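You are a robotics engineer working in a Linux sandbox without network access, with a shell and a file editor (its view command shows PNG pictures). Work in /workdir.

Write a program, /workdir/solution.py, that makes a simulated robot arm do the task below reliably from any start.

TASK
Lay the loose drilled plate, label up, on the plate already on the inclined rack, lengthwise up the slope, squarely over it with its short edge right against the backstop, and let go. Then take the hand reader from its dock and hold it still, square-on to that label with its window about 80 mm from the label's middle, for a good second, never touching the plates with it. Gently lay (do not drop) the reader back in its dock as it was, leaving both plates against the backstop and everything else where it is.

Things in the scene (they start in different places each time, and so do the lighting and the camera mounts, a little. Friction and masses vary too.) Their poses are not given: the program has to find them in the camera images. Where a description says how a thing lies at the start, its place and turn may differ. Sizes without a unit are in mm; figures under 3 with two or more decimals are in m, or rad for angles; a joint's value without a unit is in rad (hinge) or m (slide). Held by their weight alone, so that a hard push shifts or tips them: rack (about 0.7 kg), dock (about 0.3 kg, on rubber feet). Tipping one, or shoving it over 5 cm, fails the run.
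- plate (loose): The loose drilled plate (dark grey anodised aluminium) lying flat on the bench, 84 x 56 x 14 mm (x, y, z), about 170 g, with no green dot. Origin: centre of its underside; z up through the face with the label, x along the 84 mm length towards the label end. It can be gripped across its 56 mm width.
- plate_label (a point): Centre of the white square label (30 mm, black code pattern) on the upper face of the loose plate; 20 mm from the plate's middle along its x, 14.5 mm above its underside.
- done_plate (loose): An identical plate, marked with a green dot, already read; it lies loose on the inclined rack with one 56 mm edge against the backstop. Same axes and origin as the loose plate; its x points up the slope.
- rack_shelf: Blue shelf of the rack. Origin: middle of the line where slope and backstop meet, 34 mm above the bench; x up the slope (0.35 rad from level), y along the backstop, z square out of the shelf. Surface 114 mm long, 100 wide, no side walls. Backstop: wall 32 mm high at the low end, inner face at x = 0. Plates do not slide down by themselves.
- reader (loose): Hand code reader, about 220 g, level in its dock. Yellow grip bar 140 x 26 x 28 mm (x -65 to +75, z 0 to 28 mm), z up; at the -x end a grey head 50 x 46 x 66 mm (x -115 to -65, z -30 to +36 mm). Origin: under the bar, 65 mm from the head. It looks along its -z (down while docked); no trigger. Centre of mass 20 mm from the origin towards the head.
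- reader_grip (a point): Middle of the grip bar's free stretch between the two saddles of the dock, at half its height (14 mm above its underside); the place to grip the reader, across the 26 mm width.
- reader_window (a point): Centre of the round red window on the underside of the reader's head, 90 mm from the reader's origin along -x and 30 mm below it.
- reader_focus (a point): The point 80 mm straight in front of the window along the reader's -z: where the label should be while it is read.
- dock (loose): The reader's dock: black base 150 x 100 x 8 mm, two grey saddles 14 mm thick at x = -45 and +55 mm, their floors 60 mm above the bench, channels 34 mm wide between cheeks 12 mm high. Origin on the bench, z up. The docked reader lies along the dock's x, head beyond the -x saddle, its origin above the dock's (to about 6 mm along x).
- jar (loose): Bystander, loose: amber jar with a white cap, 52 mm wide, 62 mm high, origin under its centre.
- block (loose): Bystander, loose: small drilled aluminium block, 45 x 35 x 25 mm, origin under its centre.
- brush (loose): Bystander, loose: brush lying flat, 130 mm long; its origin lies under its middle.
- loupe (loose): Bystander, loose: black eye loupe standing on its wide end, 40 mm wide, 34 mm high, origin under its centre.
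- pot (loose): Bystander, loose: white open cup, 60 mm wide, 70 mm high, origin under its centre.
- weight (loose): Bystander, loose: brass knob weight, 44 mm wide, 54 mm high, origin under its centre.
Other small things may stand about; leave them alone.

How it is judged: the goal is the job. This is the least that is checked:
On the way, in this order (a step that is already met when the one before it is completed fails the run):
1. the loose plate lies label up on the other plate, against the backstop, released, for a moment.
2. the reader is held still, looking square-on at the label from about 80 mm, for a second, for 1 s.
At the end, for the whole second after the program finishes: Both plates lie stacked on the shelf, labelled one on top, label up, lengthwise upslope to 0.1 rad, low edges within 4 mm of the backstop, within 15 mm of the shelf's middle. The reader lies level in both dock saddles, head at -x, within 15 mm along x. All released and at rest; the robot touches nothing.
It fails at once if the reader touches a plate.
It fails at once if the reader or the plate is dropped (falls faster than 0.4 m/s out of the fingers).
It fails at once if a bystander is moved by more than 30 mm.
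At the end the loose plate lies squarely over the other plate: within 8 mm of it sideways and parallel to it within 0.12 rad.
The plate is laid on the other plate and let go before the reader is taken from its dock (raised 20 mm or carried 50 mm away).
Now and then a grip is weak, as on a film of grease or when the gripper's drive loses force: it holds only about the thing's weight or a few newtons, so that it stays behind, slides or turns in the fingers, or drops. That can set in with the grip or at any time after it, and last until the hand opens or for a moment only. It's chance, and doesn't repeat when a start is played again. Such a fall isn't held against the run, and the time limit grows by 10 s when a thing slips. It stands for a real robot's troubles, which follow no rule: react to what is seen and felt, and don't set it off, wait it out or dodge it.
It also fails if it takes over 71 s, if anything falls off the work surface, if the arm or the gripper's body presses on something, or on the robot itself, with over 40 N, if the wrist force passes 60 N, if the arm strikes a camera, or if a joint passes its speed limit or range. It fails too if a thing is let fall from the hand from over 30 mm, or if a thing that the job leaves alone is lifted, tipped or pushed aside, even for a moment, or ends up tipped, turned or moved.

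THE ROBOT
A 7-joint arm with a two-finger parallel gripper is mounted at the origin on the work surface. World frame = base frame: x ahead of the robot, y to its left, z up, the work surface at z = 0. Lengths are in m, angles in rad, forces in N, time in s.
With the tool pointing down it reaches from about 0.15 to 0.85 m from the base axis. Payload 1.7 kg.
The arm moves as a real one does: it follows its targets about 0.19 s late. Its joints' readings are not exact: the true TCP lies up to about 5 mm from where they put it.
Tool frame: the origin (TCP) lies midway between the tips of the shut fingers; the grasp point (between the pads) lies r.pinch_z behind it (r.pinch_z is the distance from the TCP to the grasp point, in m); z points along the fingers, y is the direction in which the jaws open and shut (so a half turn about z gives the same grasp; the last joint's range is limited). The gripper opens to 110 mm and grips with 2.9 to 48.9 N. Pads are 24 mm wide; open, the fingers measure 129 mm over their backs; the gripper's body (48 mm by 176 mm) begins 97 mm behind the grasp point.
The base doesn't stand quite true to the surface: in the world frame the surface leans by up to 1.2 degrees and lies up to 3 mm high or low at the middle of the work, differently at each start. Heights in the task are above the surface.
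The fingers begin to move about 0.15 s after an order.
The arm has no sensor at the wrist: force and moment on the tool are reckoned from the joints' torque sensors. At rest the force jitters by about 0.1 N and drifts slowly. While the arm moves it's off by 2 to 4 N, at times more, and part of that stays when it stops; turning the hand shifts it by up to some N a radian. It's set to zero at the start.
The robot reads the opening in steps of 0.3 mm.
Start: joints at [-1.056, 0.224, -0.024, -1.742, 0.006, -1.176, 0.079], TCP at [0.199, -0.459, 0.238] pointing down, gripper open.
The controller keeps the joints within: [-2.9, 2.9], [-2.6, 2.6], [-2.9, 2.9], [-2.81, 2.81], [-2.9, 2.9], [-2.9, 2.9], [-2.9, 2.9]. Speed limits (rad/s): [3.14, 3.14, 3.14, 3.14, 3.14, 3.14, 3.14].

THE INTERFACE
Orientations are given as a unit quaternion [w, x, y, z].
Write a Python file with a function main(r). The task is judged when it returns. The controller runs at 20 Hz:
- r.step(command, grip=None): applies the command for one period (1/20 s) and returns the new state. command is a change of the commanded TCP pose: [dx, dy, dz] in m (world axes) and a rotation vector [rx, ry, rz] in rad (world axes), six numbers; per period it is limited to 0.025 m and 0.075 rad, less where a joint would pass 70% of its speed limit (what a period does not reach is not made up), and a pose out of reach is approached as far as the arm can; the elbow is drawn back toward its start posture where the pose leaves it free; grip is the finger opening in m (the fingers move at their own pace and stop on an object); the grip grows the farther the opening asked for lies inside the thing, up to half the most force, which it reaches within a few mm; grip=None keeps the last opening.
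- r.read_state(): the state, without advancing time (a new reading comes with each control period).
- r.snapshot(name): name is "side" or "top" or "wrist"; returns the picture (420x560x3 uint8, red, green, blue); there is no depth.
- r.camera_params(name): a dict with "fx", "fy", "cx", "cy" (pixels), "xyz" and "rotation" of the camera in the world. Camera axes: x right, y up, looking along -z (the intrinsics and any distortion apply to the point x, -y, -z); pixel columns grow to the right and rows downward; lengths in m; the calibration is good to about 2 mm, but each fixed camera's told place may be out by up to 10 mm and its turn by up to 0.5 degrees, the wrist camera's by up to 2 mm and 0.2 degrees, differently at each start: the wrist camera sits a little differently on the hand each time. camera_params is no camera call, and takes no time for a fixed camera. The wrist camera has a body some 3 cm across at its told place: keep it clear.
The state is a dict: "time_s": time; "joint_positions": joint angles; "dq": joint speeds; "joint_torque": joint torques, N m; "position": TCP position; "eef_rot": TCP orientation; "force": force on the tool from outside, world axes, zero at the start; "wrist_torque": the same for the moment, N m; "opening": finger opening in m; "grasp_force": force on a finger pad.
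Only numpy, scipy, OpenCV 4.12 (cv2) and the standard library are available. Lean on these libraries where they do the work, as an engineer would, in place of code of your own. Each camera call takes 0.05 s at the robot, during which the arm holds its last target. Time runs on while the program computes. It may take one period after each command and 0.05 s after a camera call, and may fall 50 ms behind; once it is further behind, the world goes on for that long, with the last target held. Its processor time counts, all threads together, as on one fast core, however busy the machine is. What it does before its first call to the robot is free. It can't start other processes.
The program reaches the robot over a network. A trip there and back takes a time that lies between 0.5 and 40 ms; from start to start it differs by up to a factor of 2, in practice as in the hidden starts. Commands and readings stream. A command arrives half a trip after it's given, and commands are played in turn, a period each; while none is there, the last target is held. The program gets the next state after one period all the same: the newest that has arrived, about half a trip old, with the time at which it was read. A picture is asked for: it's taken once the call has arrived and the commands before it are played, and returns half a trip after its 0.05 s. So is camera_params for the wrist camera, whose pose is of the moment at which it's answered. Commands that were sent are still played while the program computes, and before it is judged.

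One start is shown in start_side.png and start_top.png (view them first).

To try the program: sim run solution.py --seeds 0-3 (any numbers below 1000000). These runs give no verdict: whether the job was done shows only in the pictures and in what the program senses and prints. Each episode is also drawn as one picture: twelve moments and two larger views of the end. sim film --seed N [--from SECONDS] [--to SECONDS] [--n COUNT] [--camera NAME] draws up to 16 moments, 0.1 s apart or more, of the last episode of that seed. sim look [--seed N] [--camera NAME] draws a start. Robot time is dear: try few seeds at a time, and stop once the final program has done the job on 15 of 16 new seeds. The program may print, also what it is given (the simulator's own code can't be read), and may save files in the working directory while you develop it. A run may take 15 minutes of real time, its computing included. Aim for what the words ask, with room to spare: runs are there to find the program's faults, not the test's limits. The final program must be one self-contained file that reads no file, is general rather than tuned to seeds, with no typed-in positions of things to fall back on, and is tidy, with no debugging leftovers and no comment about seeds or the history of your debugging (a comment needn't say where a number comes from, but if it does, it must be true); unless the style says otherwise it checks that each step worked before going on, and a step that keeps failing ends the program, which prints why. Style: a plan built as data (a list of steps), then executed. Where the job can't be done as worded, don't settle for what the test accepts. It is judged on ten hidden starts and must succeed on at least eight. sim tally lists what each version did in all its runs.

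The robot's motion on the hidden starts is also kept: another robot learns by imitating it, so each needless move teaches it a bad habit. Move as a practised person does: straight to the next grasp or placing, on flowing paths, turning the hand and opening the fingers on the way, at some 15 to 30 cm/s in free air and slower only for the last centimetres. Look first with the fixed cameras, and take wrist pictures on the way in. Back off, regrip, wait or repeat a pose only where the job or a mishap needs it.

View /workdir/start_side.png

View /workdir/start_top.png

```bash
cd /workdir; ls -la; sim --help; sim run --help; sim look --help; sim film --help; nproc; python3 -V
```

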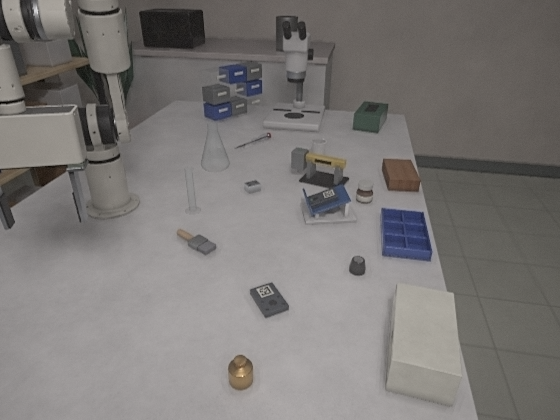

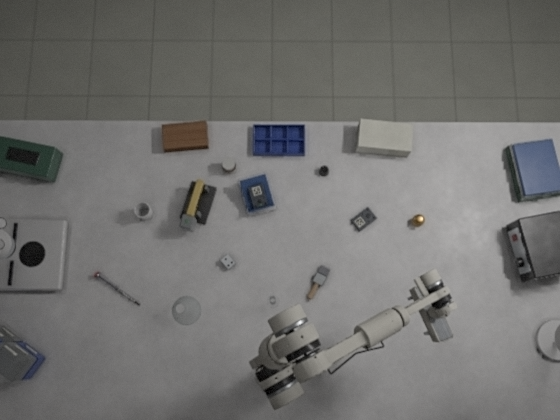

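```text
total 556
drwxr-xr-x  3 agent agent   4096 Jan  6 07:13 .
drwxr-xr-x 23 root  root    4096 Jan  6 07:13 ..
drwxr-xr-x  2 agent agent   4096 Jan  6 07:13 pics
-rw-r--r--  1 agent agent 279492 Jan  1  1970 start_side.png
-rw-r--r--  1 agent agent 270645 Jan  1  1970 start_top.png
usage: sim [-h] {run,look,film,tally} ...

positional arguments:
  {run,look,film,tally}

options:
  -h, --help            show this help message and exit
usage: sim run [-h] [--seeds SEEDS] [--film] program

positional arguments:
  program

options:
  -h, --help     show this help message and exit
  --seeds SEEDS
  --film
usage: sim look [-h] [--seed SEED] [--camera CAMERA]

options:
  -h, --help       show this help message and exit
  --seed SEED
  --camera CAMERA
usage: sim film [-h] [--seed SEED] [--from START] [--to STOP] [--n N]
                [--camera CAMERA]

options:
  -h, --help       show this help message and exit
  --seed SEED
  --from START
  --to STOP
  --n N
  --camera CAMERA
4
Python 3.13.15
```

```bash
cd /workdir; for s in 0 1 2; do sim look --seed $s; done; sim look --seed 0 --camera wrist; ls -la pics; sim tally; python3 -c "import cv2,scipy,numpy;print(cv2.__version__,scipy.__version__,numpy.__version__)"; pip list 2>/dev/null
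```

```text
picture: /workdir/pics/look_1.png
picture: /workdir/pics/look_2.png
picture: /workdir/pics/look_3.png
picture: /workdir/pics/look_4.png
total 1092
drwxr-xr-x 2 agent agent   4096 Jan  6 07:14 .
drwxr-xr-x 3 agent agent   4096 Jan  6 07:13 ..
-rw-r--r-- 1 agent agent 283449 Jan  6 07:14 look_1.png
-rw-r--r-- 1 agent agent 284889 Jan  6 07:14 look_2.png
-rw-r--r-- 1 agent agent 283839 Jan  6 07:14 look_3.png
-rw-r--r-- 1 agent agent 247138 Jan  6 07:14 look_4.png
no runs yet
4.12.0 1.16.1 2.3.5
```

View /workdir/pics/look_1.png

View /workdir/pics/look_2.png

View /workdir/pics/look_4.png

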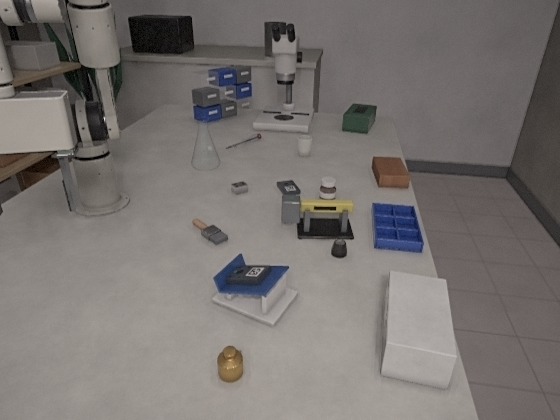

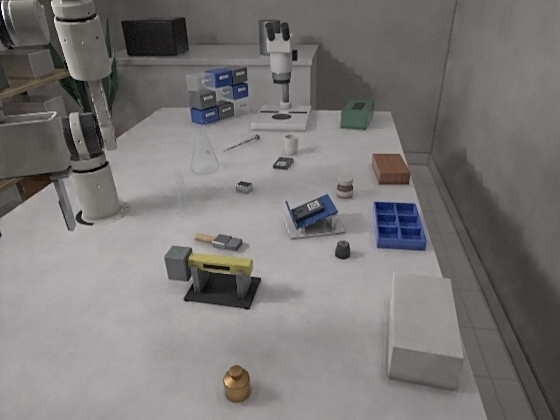

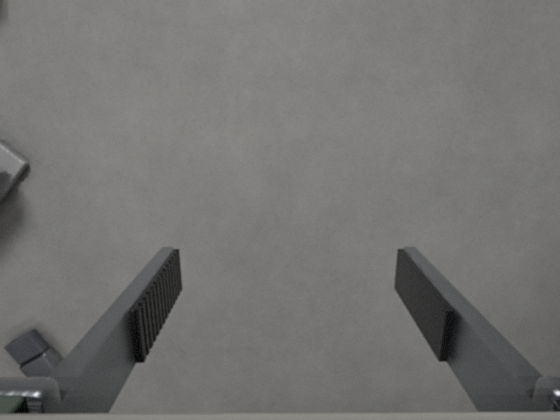

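```bash
cd /workdir; mkdir -p data; cat > probe0.py <<'E'
import numpy as np, cv2, pickle, os, glob
def main(r):
    n=len(glob.glob('data/s_*.pkl'))
    d={'state':r.read_state(),'pinch':r.pinch_z}
    for c in ('top','side','wrist'):
        d[c]=(r.snapshot(c),r.camera_params(c))
    if n==0:
        print([a for a in dir(r) if not a.startswith('_')]); print(d['state'],d['pinch'])
    for c in ('top','side','wrist'):
        if n<2: print(c,d[c][1])
    pickle.dump(d,open('data/s_%d_%d.pkl'%(n,int(d['top'][0].sum())),'wb'))
    print(n,int(d['top'][0].sum()))
E
time sim run probe0.py --seeds 0-11; ls data pics
```

```text
seed 0: ran (1.54 s)
  peaks (forces smoothed over 0.04 s; joint_speed as a share of its limit): {'wrist_N': 0.02, 'joint_speed': 0.0}
  printed:
    ['PlanningError', 'camera_params', 'pinch_z', 'read_state', 'snapshot', 'step']
    {'time_s': 0.0, 'joint_positions': array([-1.05629821,  0.22360837, -0.02384638, -1.74245125,  0.00580754,
           -1.17577738,  0.07920623]), 'dq': array([-0.00173656, -0.00095738, -0.00170274,  0.00010973,  0.00057073,
            0.00317484,  0.00047598]), 'joint_torque': array([-1.36009021e-01, -2.07822827e+01, -7.55616622e-01,  1.18555992e+01,
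           -4.85001706e-01,  4.03824882e-02,  1.40467304e-02]), 'position': array([ 0.19921747, -0.45853206,  0.23843891]), 'eef_rot': array([-7.43072387e-05,  8.36190393e-01, -5.48439257e-01, -6.02227981e-05]), 'force': array([0., 0., 0.]), 'wrist_torque': array([-0.00146044, -0.00094466, -0.00219673]), 'grasp_force': 0.0, 'opening': 0.11021399999999999} 0.0115
    top {'fx': 576.6226218627761, 'fy': 576.6226218627761, 'cx': 281.245479645016, 'cy': 218.90168824234325, 'xyz': array([ 0.12511373, -0.02609033,  2.1165542 ]), 'rotation': array([-0.69578288, -0.07608108,  0.06797329,  0.7109694 ])}
    side {'fx': 406.0100843935553, 'fy': 406.0100843935553, 'cx': 281.6288613326826, 'cy': 205.12729103321965, 'xyz': array([ 0.70850626, -1.00235909,  0.5764365 ]), 'rotation': array([0.8519355 , 0.51762175, 0.03785005, 0.0695773 ])}
    wrist {'fx': 375.8580594579335, 'fy': 375.8580594579335, 'cx': 281.04188372507093, 'cy': 207.301608015283, 'xyz': array([ 0.23493633, -0.53287518,  0.41614584]), 'rotation': array([-0.20201699,  0.02827405, -0.1350798 ,  0.9696098 ])}
    0 84575311
seed 1: ran (1.56 s)
  peaks (forces smoothed over 0.04 s; joint_speed as a share of its limit): {'wrist_N': 0.02, 'joint_speed': 0.0}
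  printed:
    ['PlanningError', 'camera_params', 'pinch_z', 'read_state', 'snapshot', 'step']
    {'time_s': 0.0, 'joint_positions': array([-1.05631085,  0.2242644 , -0.02386584, -1.74245373,  0.00580377,
           -1.17576513,  0.0791982 ]), 'dq': array([-1.53694798e-03,  1.72863315e-06,  2.12577278e-03,  1.11185775e-03,
            8.54952090e-04,  2.61499334e-03,  1.15490191e-03]), 'joint_torque': array([ 2.45691758e-01, -1.82126947e+01, -5.28234867e-01,  1.18487324e+01,
           -4.36161402e-01,  4.01897121e-02,  1.37998201e-02]), 'position': array([ 0.19919725, -0.45853086,  0.23811245]), 'eef_rot': array([-2.18760422e-04,  8.36184247e-01, -5.48448481e-01, -3.49343068e-04]), 'force': array([0., 0., 0.]), 'wrist_torque': array([ 0.00216775, -0.00495972,  0.00146738]), 'grasp_force': 0.0, 'opening': 0.11021399999999999} 0.0115
    top {'fx': 576.6226218627761, 'fy': 576.6226218627761, 'cx': 281.245479645016, 'cy': 218.90168824234325, 'xyz': array([0.13730066, 0.01189405, 2.13875315]), 'rotation': array([-0.69237749, -0.07043537,  0.06524779,  0.71511887])}
    side {'fx': 406.0100843935553, 'fy': 406.0100843935553, 'cx': 281.6288613326826, 'cy': 205.12729103321965, 'xyz': array([ 0.71791012, -0.98130916,  0.59806672]), 'rotation': array([0.86005691, 0.50492727, 0.0540053 , 0.04933555])}
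    wrist {'fx': 375.8580594579335, 'fy': 375.8580594579335, 'cx': 281.04188372507093, 'cy': 207.301608015283, 'xyz': array([ 0.2349742 , -0.53297452,  0.41576434]), 'rotation': array([-0.2019891 ,  0.02837494, -0.13538964,  0.96956945])}
    0 84191624
seed 2: ran (1.57 s)
  peaks (forces smoothed over 0.04 s; joint_speed as a share of its limit): {'wrist_N': 0.02, 'joint_speed': 0.0}
  printed:
    ['PlanningError', 'camera_params', 'pinch_z', 'read_state', 'snapshot', 'step']
    {'time_s': 0.0, 'joint_positions': array([-1.0562847 ,  0.22361202, -0.02384637, -1.74298539,  0.00580568,
           -1.17576255,  0.07920109]), 'dq': array([ 0.00114744,  0.00060915,  0.00158488, -0.00159909,  0.00075689,
            0.00131693,  0.000446  ]), 'joint_torque': array([-2.27134781e-01, -2.07607495e+01, -8.23909076e-01,  1.04827990e+01,
           -4.89021418e-01,  4.29355351e-02, -2.43877650e-03]), 'position': array([ 0.19910065, -0.45830301,  0.23822781]), 'eef_rot': array([-1.98643026e-04,  8.36194877e-01, -5.48432315e-01, -2.90249078e-04]), 'force': array([0., 0., 0.]), 'wrist_torque': array([ 0.00054594,  0.00284821, -0.00155124]), 'grasp_force': 0.0, 'opening': 0.11021399999999999} 0.0115
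    top {'fx': 576.6226218627761, 'fy': 576.6226218627761, 'cx': 281.245479645016, 'cy': 218.90168824234325, 'xyz': array([ 0.10932704, -0.00511011,  2.13955573]), 'rotation': array([-0.68385897, -0.07776444,  0.07287444,  0.7217887 ])}
    side {'fx': 406.0100843935553, 'fy': 406.0100843935553, 'cx': 281.6288613326826, 'cy': 205.12729103321965, 'xyz': array([ 0.7032075 , -0.98410847,  0.60865158]), 'rotation': array([0.86205019, 0.50106302, 0.02905695, 0.07043451])}
    wrist {'fx': 375.8580594579335, 'fy': 375.8580594579335, 'cx': 281.04188372507093, 'cy': 207.301608015283, 'xyz': array([ 0.23485926, -0.53271326,  0.41587547]), 'rotation': array([-0.20200781,  0.02835267, -0.13535051,  0.96957166])}
    0 73324235
seed 3: ran (1.58 s)
  peaks (forces smoothed over 0.04 s; joint_speed as a share of its limit): {'wrist_N': 0.02, 'joint_speed': 0.0}
  printed:
    ['PlanningError', 'camera_params', 'pinch_z', 'read_state', 'snapshot', 'step']
    {'time_s': 0.0, 'joint_positions': array([-1.05628274,  0.22361035, -0.02383992, -1.74298214,  0.00581693,
           -1.1757616 ,  0.07920226]), 'dq': array([ 1.80746888e-04,  9.18541312e-04, -3.87829226e-04, -6.54686469e-04,
           -1.49595700e-04, -1.32662341e-03, -1.36743227e-05]), 'joint_torque': array([-3.46811048e-01, -2.12023937e+01, -9.83631069e-01,  1.03753131e+01,
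           -5.04635259e-01,  2.10347181e-02,  1.70159763e-02]), 'position': array([ 0.19910851, -0.45830168,  0.23822929]), 'eef_rot': array([-2.02440015e-04,  8.36195639e-01, -5.48431154e-01, -2.84837980e-04]), 'force': array([0., 0., 0.]), 'wrist_torque': array([-0.00144273, -0.00200566, -0.003067  ]), 'grasp_force': 0.0, 'opening': 0.11021399999999999} 0.0115
    top {'fx': 576.6226218627761, 'fy': 576.6226218627761, 'cx': 281.245479645016, 'cy': 218.90168824234325, 'xyz': array([ 0.0870031 , -0.00425714,  2.1306188 ]), 'rotation': array([ 0.71120799,  0.07595424, -0.07232421, -0.69511392])}
    side {'fx': 406.0100843935553, 'fy': 406.0100843935553, 'cx': 281.6288613326826, 'cy': 205.12729103321965, 'xyz': array([ 0.67615945, -0.97155536,  0.58233235]), 'rotation': array([0.85679083, 0.50974177, 0.02662612, 0.07323832])}
    wrist {'fx': 375.8580594579335, 'fy': 375.8580594579335, 'cx': 281.04188372507093, 'cy': 207.301608015283, 'xyz': array([ 0.23486592, -0.53271469,  0.41587777]), 'rotation': array([-0.2020159 ,  0.02835083, -0.13534585,  0.96957068])}
    0 81635124
seed 4: ran (1.57 s)
  peaks (forces smoothed over 0.04 s; joint_speed as a share of its limit): {'wrist_N': 0.02, 'joint_speed': 0.0}
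  printed:
    4 78792268
seed 5: ran (1.57 s)
  peaks (forces smoothed over 0.04 s; joint_speed as a share of its limit): {'wrist_N': 0.02, 'joint_speed': 0.0}
  printed:
    4 75586260
seed 6: ran (1.57 s)
  peaks (forces smoothed over 0.04 s; joint_speed as a share of its limit): {'wrist_N': 0.02, 'joint_speed': 0.0}
  printed:
    4 69297076
seed 7: ran (1.55 s)
  peaks (forces smoothed over 0.04 s; joint_speed as a share of its limit): {'wrist_N': 0.02, 'joint_speed': 0.0}
  printed:
    4 80940281
seed 8: ran (1.6 s)
  peaks (forces smoothed over 0.04 s; joint_speed as a share of its limit): {'wrist_N': 0.01, 'joint_speed': 0.0}
  printed:
    8 73076758
seed 9: ran (1.57 s)
  peaks (forces smoothed over 0.04 s; joint_speed as a share of its limit): {'wrist_N': 0.02, 'joint_speed': 0.0}
  printed:
    8 83105905
seed 10: ran (1.57 s)
  peaks (forces smoothed over 0.04 s; joint_speed as a share of its limit): {'wrist_N': 0.03, 'joint_speed': 0.0}
  printed:
    8 73202497
seed 11: ran (1.54 s)
  peaks (forces smoothed over 0.04 s; joint_speed as a share of its limit): {'wrist_N': 0.01, 'joint_speed': 0.0}
  printed:
    8 86181006
12 run
data:
s_0_73324235.pkl
s_0_81635124.pkl
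s_0_84191624.pkl
s_0_84575311.pkl
s_4_69297076.pkl
s_4_75586260.pkl
s_4_78792268.pkl
s_4_80940281.pkl
s_8_73076758.pkl
s_8_73202497.pkl
s_8_83105905.pkl
s_8_86181006.pkl

pics:
look_1.png
look_2.png
look_3.png
look_4.png

real	0m8.261s
user	0m0.016s
sys	0m0.012s
```

```bash
cd /workdir; cat > v.py <<'E'
import pickle,glob,cv2,numpy as np
ids=[84575311,84191624,73324235,81635124,78792268,75586260,69297076,80940281,73076758,83105905,73202497,86181006]
D=[pickle.load(open(glob.glob('data/s_*_%d.pkl'%i)[0],'rb')) for i in ids]
if __name__=='__main__':
    t=[cv2.resize(d['top'][0][110:310,110:450],None,fx=1.9,fy=1.9,interpolation=cv2.INTER_CUBIC) for d in D]
    cv2.imwrite('m_top.png',np.vstack([np.hstack(t[i:i+3]) for i in range(0,12,3)])[...,::-1])
    t=[cv2.resize(d['side'][0][110:400,130:450],None,fx=1.6,fy=1.6,interpolation=cv2.INTER_CUBIC) for d in D]
    cv2.imwrite('m_side.png',np.vstack([np.hstack(t[i:i+4]) for i in range(0,12,4)])[...,::-1])
    from scipy.spatial.transform import Rotation as R
    for d in D[:3]:
        s=d['state'];c=d['wrist'][1]
        Rt=R.from_quat(s['eef_rot'],scalar_first=True);Rc=R.from_quat(c['rotation'],scalar_first=True)
        print(Rt.inv().apply(c['xyz']-s['position']),(Rt.inv()*Rc).as_matrix().round(4), Rt.as_matrix().round(3))
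E
python3 v.py
```

View /workdir/m_top.png

View /workdir/m_side.png

```text
[ 0.08238649 -0.00315122 -0.17772176] [[ 1.100e-03  9.620e-01  2.732e-01]
 [ 1.000e+00 -9.000e-04 -6.000e-04]
 [-3.000e-04  2.732e-01 -9.620e-01]] [[ 0.398 -0.917 -0.   ]
 [-0.917 -0.398  0.   ]
 [-0.    -0.    -1.   ]]
[ 0.08238772 -0.00315284 -0.17771992] [[ 1.000e-03  9.620e-01  2.732e-01]
 [ 1.000e+00 -9.000e-04 -6.000e-04]
 [-3.000e-04  2.732e-01 -9.620e-01]] [[ 0.398 -0.917 -0.   ]
 [-0.917 -0.398  0.001]
 [-0.001  0.    -1.   ]]
[ 0.08237138 -0.00315167 -0.17770559] [[ 1.000e-03  9.619e-01  2.732e-01]
 [ 1.000e+00 -9.000e-04 -6.000e-04]
 [-3.000e-04  2.732e-01 -9.619e-01]] [[ 0.398 -0.917 -0.   ]
 [-0.917 -0.398  0.001]
 [-0.001 -0.    -1.   ]]
```

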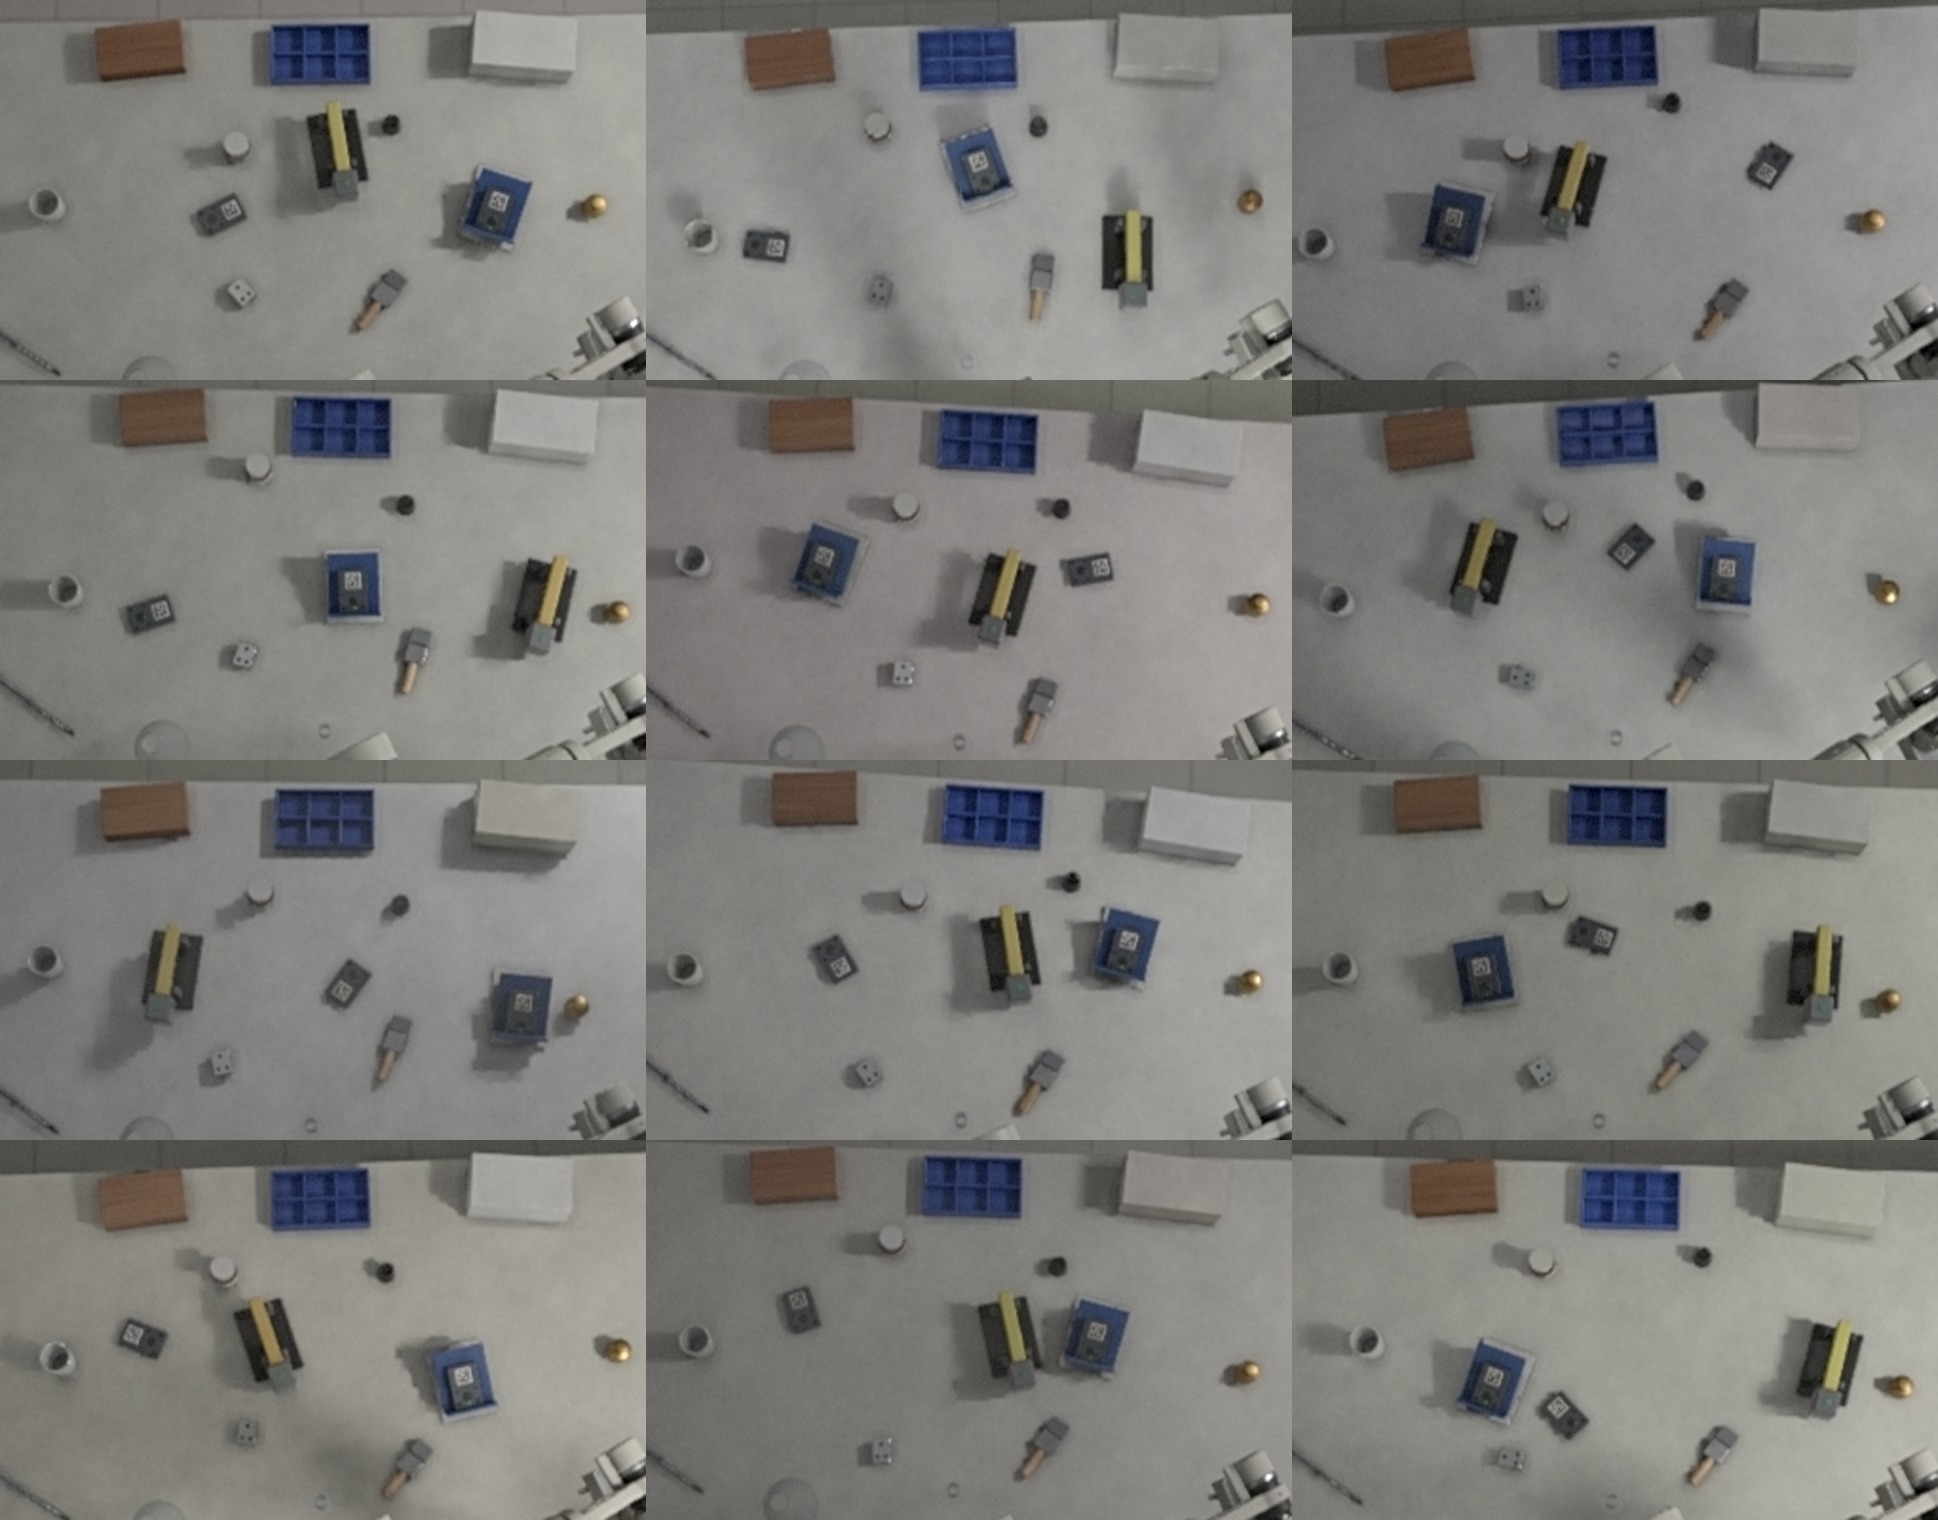

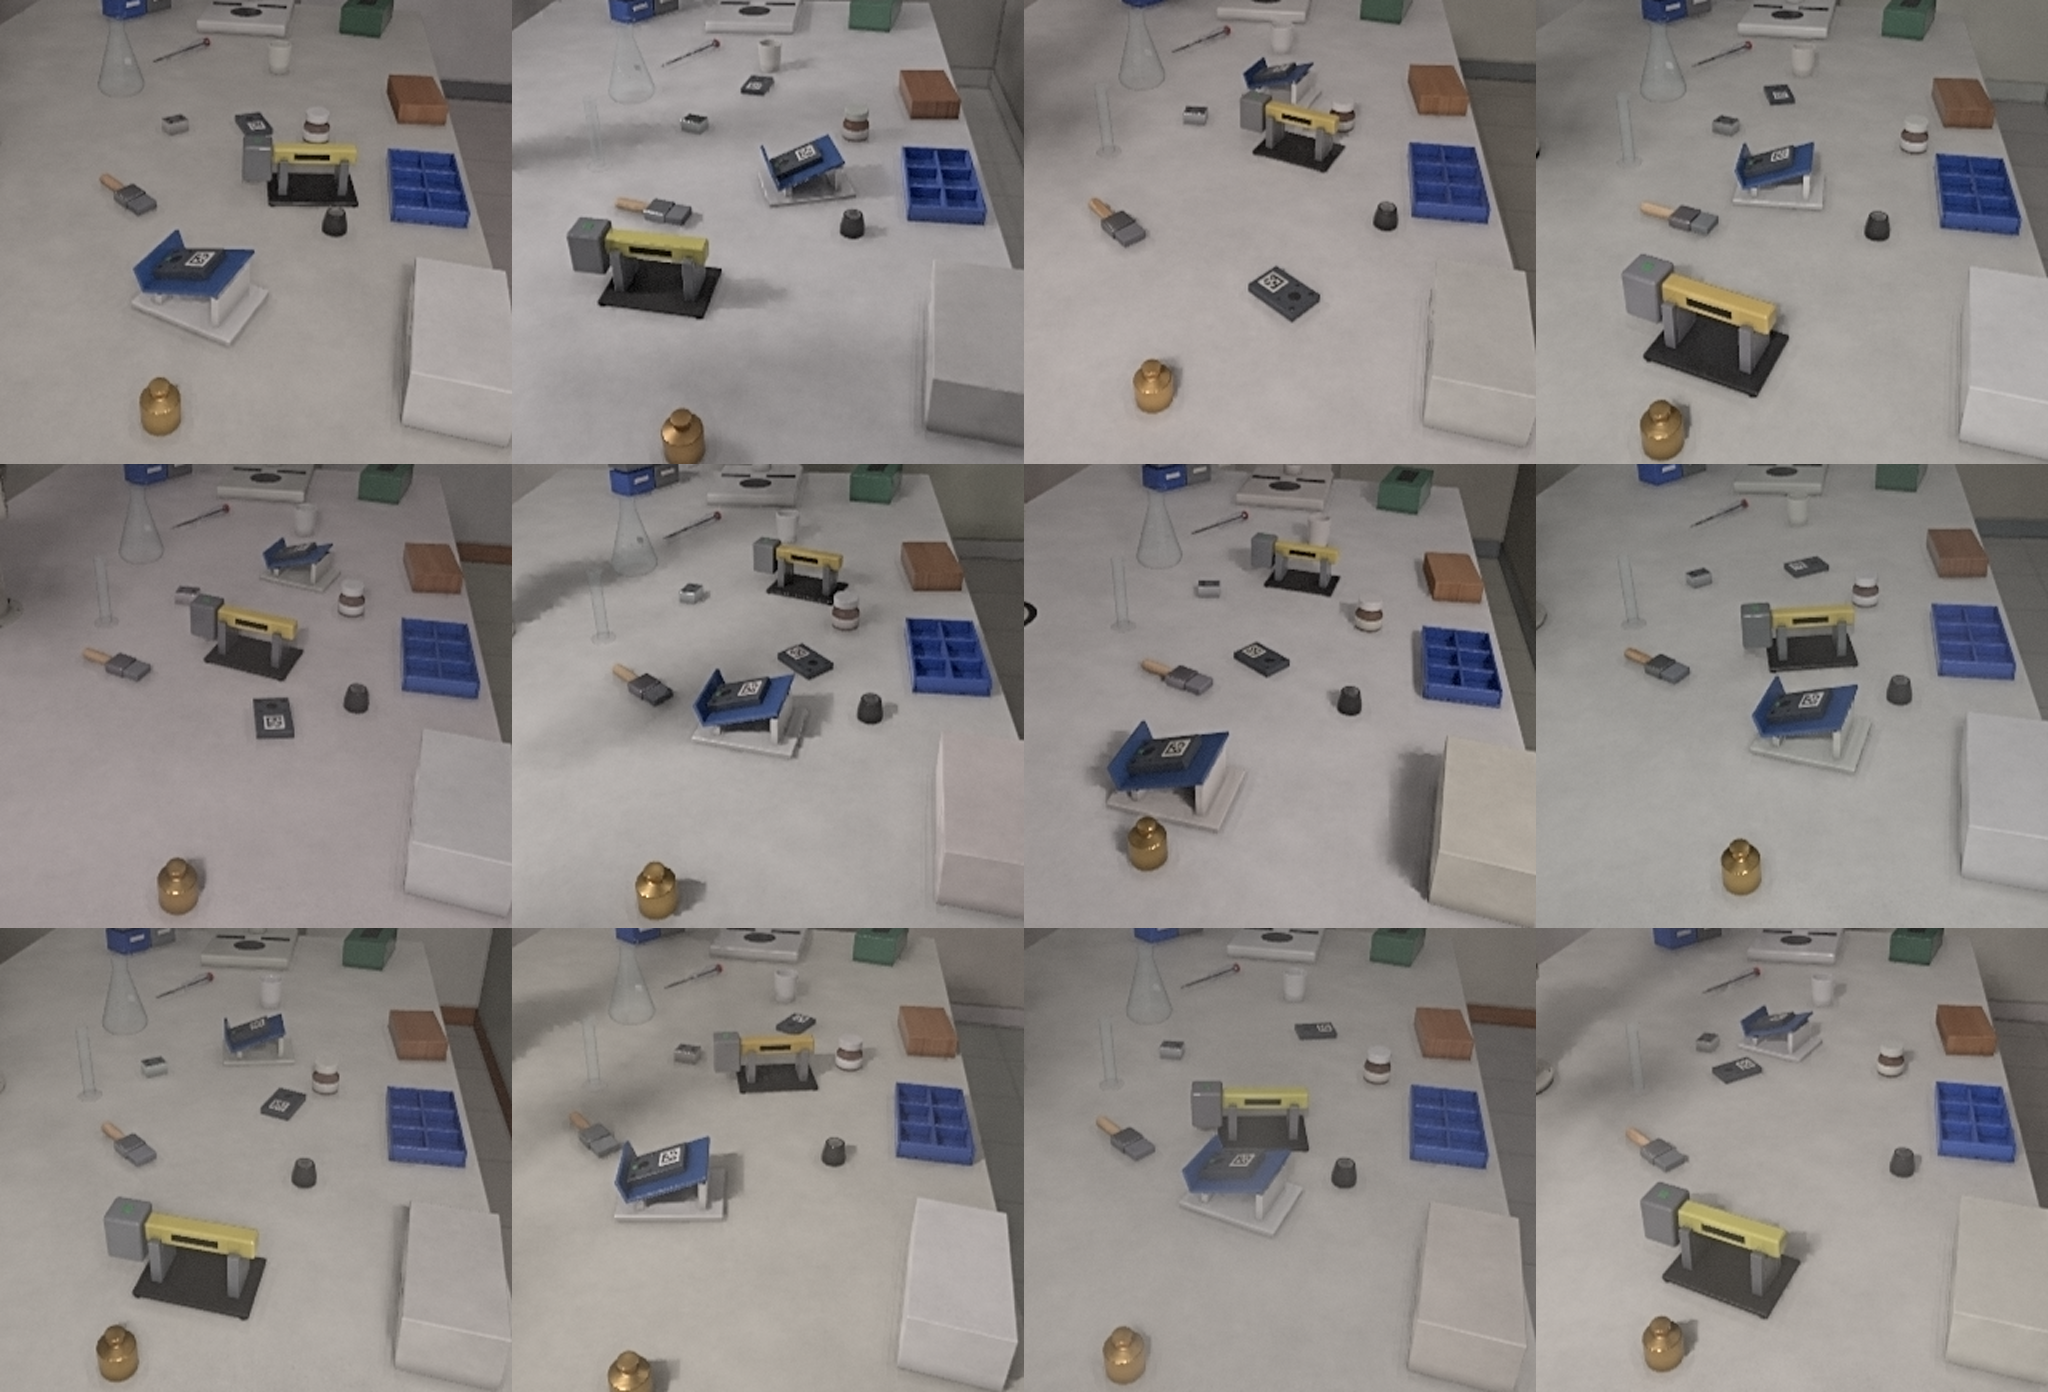

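```bash
cd /workdir; cat > coarse.py <<'E'
import numpy as np, cv2
from scipy.spatial.transform import Rotation as Rot
class View:
    def __init__(s,img,p):
        s.img=img; s.f=p['fx']; s.c=np.array([p['cx'],p['cy']]); s.p=np.array(p['xyz'])
        s.R=Rot.from_quat(p['rotation'],scalar_first=True).as_matrix()@np.diag([1,-1,-1.])
    def project(s,P):
        q=(np.asarray(P)-s.p)@s.R
        return q[...,:2]/q[...,2:]*s.f+s.c
    def onplane(s,uv,z):
        uv=np.asarray(uv,float)
        d=np.concatenate([(uv-s.c)/s.f,np.ones(uv.shape[:-1]+(1,))],-1)@s.R.T
        return s.p+d*((z-s.p[2])/d[...,2:])
def blobs(mask,amin):
    n,lab,st,_=cv2.connectedComponentsWithStats(mask.astype(np.uint8))
    for i in range(1,n):
        if st[i,4]>=amin:
            x,y,w,h=st[i,:4]
            yield np.argwhere(lab[y:y+h,x:x+w]==i)[:,::-1]+[x,y]
def rect(v,px,z):
    P=v.onplane(px,z)[:,:2]
    (c,(a,b),t)=cv2.minAreaRect(P.astype(np.float32)*1000)
    t=np.radians(t)
    if a<b: a,b,t=b,a,t+np.pi/2
    return np.array(c)/1000,a,b,t
if __name__=='__main__':
    from v import D
    for d in D:
        v=View(*d['top']); im=v.img.astype(np.float32)
        bench=np.median(im[130:330,100:460].reshape(-1,3),0); n=im/bench
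        R,G,B=n.transpose(2,0,1)
        print('bench',bench)
        for nm,m,z in (('yel',(np.minimum(R,G)-B>0.22),.088),('blue',(B-R>0.15),.055),('dark',cv2.morphologyEx((n.max(2)<0.62).astype(np.uint8),cv2.MORPH_CLOSE,np.ones((3,3))),.014)):
            for px in blobs(m,60):
                c,a,b,t=rect(v,px,z)
                if .25<np.hypot(*c)<.85 and c[0]>0.3 and a<200: print('  ',nm,c.round(3),round(a),round(b),round(t,2),len(px),np.median(n[px[:,1],px[:,0]],0).round(2))
E
python3 coarse.py
```

```text
bench [135. 134. 128.]
   yel [ 0.686 -0.032] 131 26 0.14 240 [1.15 1.1  0.74]
   blue [ 0.549 -0.335] 133 105 2.79 695 [0.38 0.48 0.69]
   dark [ 0.686 -0.065] 146 29 0.14 270 [0.3  0.3  0.29]
   dark [ 0.664 -0.003] 174 50 0.19 477 [0.33 0.32 0.31]
   dark [ 0.725 -0.135] 35 34 3.12 85 [0.33 0.34 0.33]
   dark [ 0.537 -0.313] 133 119 2.95 707 [0.44 0.47 0.55]
   dark [0.582 0.542] 42 34 0.03 95 [0.5  0.5  0.48]
   dark [0.549 0.201] 89 55 2.02 260 [0.49 0.5  0.53]
   dark [ 0.305 -0.557] 83 48 1.25 105 [0.47 0.47 0.47]
   dark [0.329 0.63 ] 117 18 1.02 76 [0.54 0.53 0.55]
bench [146. 146. 143.]
   yel [ 0.453 -0.283] 131 25 3.08 260 [1.12 1.08 0.72]
   blue [0.627 0.007] 127 101 0.29 552 [0.45 0.53 0.71]
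   dark [ 0.816 -0.013] 123 13 1.57 87 [0.21 0.3  0.59]
   dark [ 0.713 -0.116] 39 30 3.1 80 [0.44 0.44 0.44]
   dark [0.623 0.008] 102 100 1.94 369 [0.41 0.47 0.56]
   dark [ 0.453 -0.254] 147 45 3.09 504 [0.28 0.28 0.27]
   dark [ 0.449 -0.319] 143 19 3.08 214 [0.34 0.34 0.31]
   dark [0.511 0.555] 37 30 0.01 70 [0.51 0.51 0.49]
   dark [0.489 0.429] 85 57 1.41 256 [0.45 0.46 0.48]
bench [124. 123. 122.]
   yel [0.624 0.08 ] 129 25 2.82 228 [1.04 0.95 0.62]
   blue [0.552 0.318] 121 98 2.87 320 [0.28 0.35 0.49]
   dark [ 0.781 -0.117] 40 38 3.08 85 [0.33 0.33 0.34]
   dark [ 0.64  -0.307] 88 60 2.47 247 [0.45 0.46 0.48]
   dark [0.606 0.09 ] 177 102 2.83 833 [0.29 0.28 0.26]
   dark [0.675 0.185] 73 42 1.59 117 [0.55 0.54 0.53]
   dark [0.551 0.327] 145 106 2.87 934 [0.31 0.36 0.46]
   dark [0.546 0.252] 53 23 3.11 60 [0.56 0.56 0.57]
   dark [0.534 0.597] 46 34 0.0 108 [0.44 0.44 0.44]
   dark [ 0.369 -0.184] 88 43 2.14 97 [0.52 0.5  0.5 ]
   dark [ 0.335 -0.572] 72 65 0.34 147 [0.45 0.45 0.44]
   dark [0.327 0.616] 148 23 1.02 112 [0.53 0.52 0.53]
bench [134. 133. 128.]
   yel [ 0.527 -0.42 ] 129 24 2.88 231 [1.26 1.13 0.78]
   blue [ 0.537 -0.043] 130 101 0.08 634 [0.37 0.47 0.66]
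   dark [ 0.711 -0.141] 36 34 0.01 81 [0.37 0.36 0.35]
   dark [ 0.507 -0.379] 197 63 2.85 670 [0.38 0.38 0.37]
   dark [ 0.533 -0.03 ] 116 96 1.59 580 [0.39 0.44 0.54]
   dark [ 0.514 -0.454] 146 23 2.91 189 [0.42 0.41 0.39]
   dark [0.523 0.523] 46 30 0.07 93 [0.48 0.47 0.45]
   dark [0.475 0.361] 95 57 1.92 286 [0.45 0.47 0.49]
   dark [ 0.394 -0.14 ] 113 21 3.08 99 [0.55 0.54 0.53]
   dark [0.317 0.607] 125 20 1.02 85 [0.54 0.52 0.54]
   dark [ 0.317 -0.579] 83 48 1.25 90 [0.46 0.46 0.46]
bench [132. 128. 127.]
   yel [ 0.551 -0.051] 131 26 2.92 239 [1.11 1.03 0.69]
   blue [0.583 0.299] 127 98 2.92 463 [0.36 0.46 0.61]
   dark [ 0.724 -0.153] 38 36 1.62 82 [0.36 0.35 0.35]
   dark [0.581 0.309] 142 105 2.82 696 [0.36 0.41 0.49]
   dark [0.575 0.57 ] 60 36 2.89 108 [0.48 0.49 0.48]
   dark [ 0.536 -0.014] 178 60 3.1 430 [0.34 0.33 0.31]
   dark [ 0.602 -0.214] 87 53 1.81 225 [0.47 0.49 0.51]
   dark [ 0.534 -0.078] 150 34 2.91 329 [0.33 0.32 0.31]
   dark [0.311 0.617] 132 20 1.01 97 [0.55 0.52 0.54]
   dark [ 0.322 -0.11 ] 117 46 2.56 119 [0.55 0.54 0.54]
   dark [ 0.302 -0.57 ] 71 59 0.45 112 [0.49 0.5  0.47]
bench [128. 129. 126.]
   yel [0.618 0.256] 127 24 2.81 213 [0.95 0.85 0.56]
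   blue [ 0.557 -0.218] 129 101 3.01 575 [0.46 0.55 0.77]
   dark [ 0.84  -0.039] 46 40 1.5 61 [0.23 0.3  0.56]
   dark [ 0.736 -0.17 ] 36 34 3.07 79 [0.35 0.35 0.35]
   dark [0.604 0.264] 179 104 2.81 887 [0.28 0.28 0.25]
   dark [ 0.629 -0.034] 83 58 2.35 276 [0.4  0.41 0.43]
   dark [ 0.556 -0.207] 116 101 1.41 498 [0.41 0.44 0.52]
   dark [0.563 0.548] 47 33 2.66 91 [0.45 0.45 0.44]
   dark [ 0.379 -0.136] 109 42 2.39 224 [0.52 0.51 0.53]
   dark [0.322 0.619] 132 22 1.04 117 [0.53 0.52 0.53]
bench [129. 128. 127.]
   yel [0.563 0.287] 124 23 3.02 207 [1.02 0.95 0.68]
   blue [ 0.523 -0.397] 84 44 1.35 139 [0.44 0.49 0.61]
   dark [ 0.691 -0.157] 44 32 2.57 80 [0.49 0.5  0.5 ]
   dark [0.542 0.327] 179 45 0.04 284 [0.41 0.41 0.38]
   dark [0.55  0.267] 150 54 3.04 470 [0.43 0.42 0.42]
   dark [0.573 0.54 ] 43 34 0.06 103 [0.49 0.48 0.46]
   dark [ 0.529 -0.054] 92 53 2.52 244 [0.53 0.54 0.55]
   dark [ 0.478 -0.39 ] 153 112 3.02 1030 [0.46 0.49 0.56]
   dark [0.312 0.609] 131 23 1.03 94 [0.53 0.52 0.54]
bench [134. 133. 130.]
   yel [ 0.606 -0.055] 130 25 0.21 235 [1.08 1.02 0.68]
   blue [ 0.62  -0.279] 130 103 2.95 609 [0.38 0.47 0.65]
   dark [ 0.749 -0.163] 40 38 2.06 90 [0.35 0.35 0.35]
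   dark [ 0.583 -0.053] 182 108 0.23 853 [0.31 0.31 0.3 ]
   dark [ 0.61  -0.261] 127 114 0.0 763 [0.41 0.45 0.53]
   dark [0.555 0.294] 86 68 0.59 296 [0.47 0.49 0.51]
   dark [0.512 0.581] 62 35 0.04 111 [0.47 0.48 0.46]
   dark [0.319 0.619] 125 20 1.06 90 [0.53 0.51 0.53]
   dark [ 0.343 -0.11 ] 127 41 2.5 118 [0.54 0.52 0.51]
   dark [ 0.341 -0.566] 68 58 0.47 116 [0.47 0.47 0.48]
bench [125. 126. 119.]
   yel [ 0.571 -0.407] 131 26 3.06 244 [1.2  1.13 0.77]
   blue [0.54  0.243] 122 97 0.23 376 [0.3  0.37 0.52]
   dark [ 0.677 -0.174] 42 35 1.58 86 [0.34 0.35 0.33]
   dark [0.621 0.039] 91 62 1.27 293 [0.42 0.43 0.46]
   dark [ 0.546 -0.369] 194 74 2.99 844 [0.38 0.37 0.37]
   dark [0.539 0.253] 140 112 0.23 901 [0.31 0.37 0.48]
   dark [ 0.561 -0.445] 142 17 3.07 148 [0.37 0.36 0.31]
   dark [0.539 0.526] 57 33 0.07 103 [0.46 0.45 0.47]
   dark [ 0.501 -0.532] 41 34 1.79 75 [0.56 0.49 0.38]
   dark [0.322 0.625] 105 23 0.92 86 [0.53 0.5  0.52]
   dark [ 0.308 -0.586] 75 59 0.55 143 [0.5  0.49 0.49]
bench [138. 136. 128.]
   yel [0.597 0.116] 124 21 0.29 181 [1.08 0.96 0.68]
   blue [ 0.492 -0.261] 133 107 0.16 704 [0.51 0.6  0.8 ]
   dark [ 0.722 -0.12 ] 36 34 3.09 78 [0.39 0.39 0.38]
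   dark [0.602 0.084] 148 33 0.29 313 [0.35 0.34 0.33]
   dark [0.572 0.145] 175 44 0.29 448 [0.33 0.32 0.3 ]
   dark [0.604 0.367] 88 60 1.17 257 [0.45 0.46 0.49]
   dark [0.57 0.53] 38 34 3.1 82 [0.45 0.45 0.45]
   dark [ 0.506 -0.198] 107 23 0.16 85 [0.57 0.58 0.61]
   dark [ 0.485 -0.265] 97 94 1.79 218 [0.35 0.41 0.53]
bench [120. 118. 114.]
   yel [ 0.567 -0.08 ] 133 26 0.23 248 [1.12 1.11 0.75]
   blue [ 0.558 -0.245] 130 104 2.88 557 [0.45 0.54 0.75]
   dark [ 0.703 -0.166] 38 35 1.59 86 [0.38 0.38 0.37]
   dark [0.603 0.342] 85 59 0.36 256 [0.52 0.53 0.54]
   dark [ 0.564 -0.113] 149 33 0.31 250 [0.39 0.39 0.38]
   dark [ 0.539 -0.052] 173 48 0.22 517 [0.4  0.4  0.39]
   dark [ 0.543 -0.223] 114 100 2.86 569 [0.47 0.5  0.56]
   dark [0.531 0.541] 59 33 3.03 93 [0.51 0.51 0.52]
   dark [0.321 0.64 ] 101 26 0.89 68 [0.57 0.54 0.56]
bench [144. 143. 136.]
   yel [ 0.528 -0.404] 133 29 2.9 276 [1.21 1.18 0.79]
   blue [0.463 0.256] 127 104 2.85 566 [0.35 0.43 0.6 ]
   dark [ 0.735 -0.144] 36 35 0.03 80 [0.37 0.37 0.36]
   dark [ 0.517 -0.371] 178 54 2.86 605 [0.35 0.35 0.32]
   dark [0.539 0.514] 42 33 2.43 88 [0.44 0.44 0.45]
   dark [ 0.515 -0.44 ] 145 23 2.89 209 [0.37 0.36 0.35]
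   dark [0.464 0.265] 141 102 2.81 691 [0.35 0.4  0.49]
   dark [ 0.486 -0.52 ] 50 25 1.72 72 [0.57 0.5  0.41]
   dark [0.404 0.121] 89 62 0.77 291 [0.44 0.45 0.48]
   dark [ 0.357 -0.163] 80 22 2.72 70 [0.52 0.52 0.51]
   dark [0.301 0.615] 125 25 1.04 103 [0.52 0.52 0.53]
   dark [ 0.308 -0.569] 86 69 2.05 141 [0.48 0.48 0.47]
```

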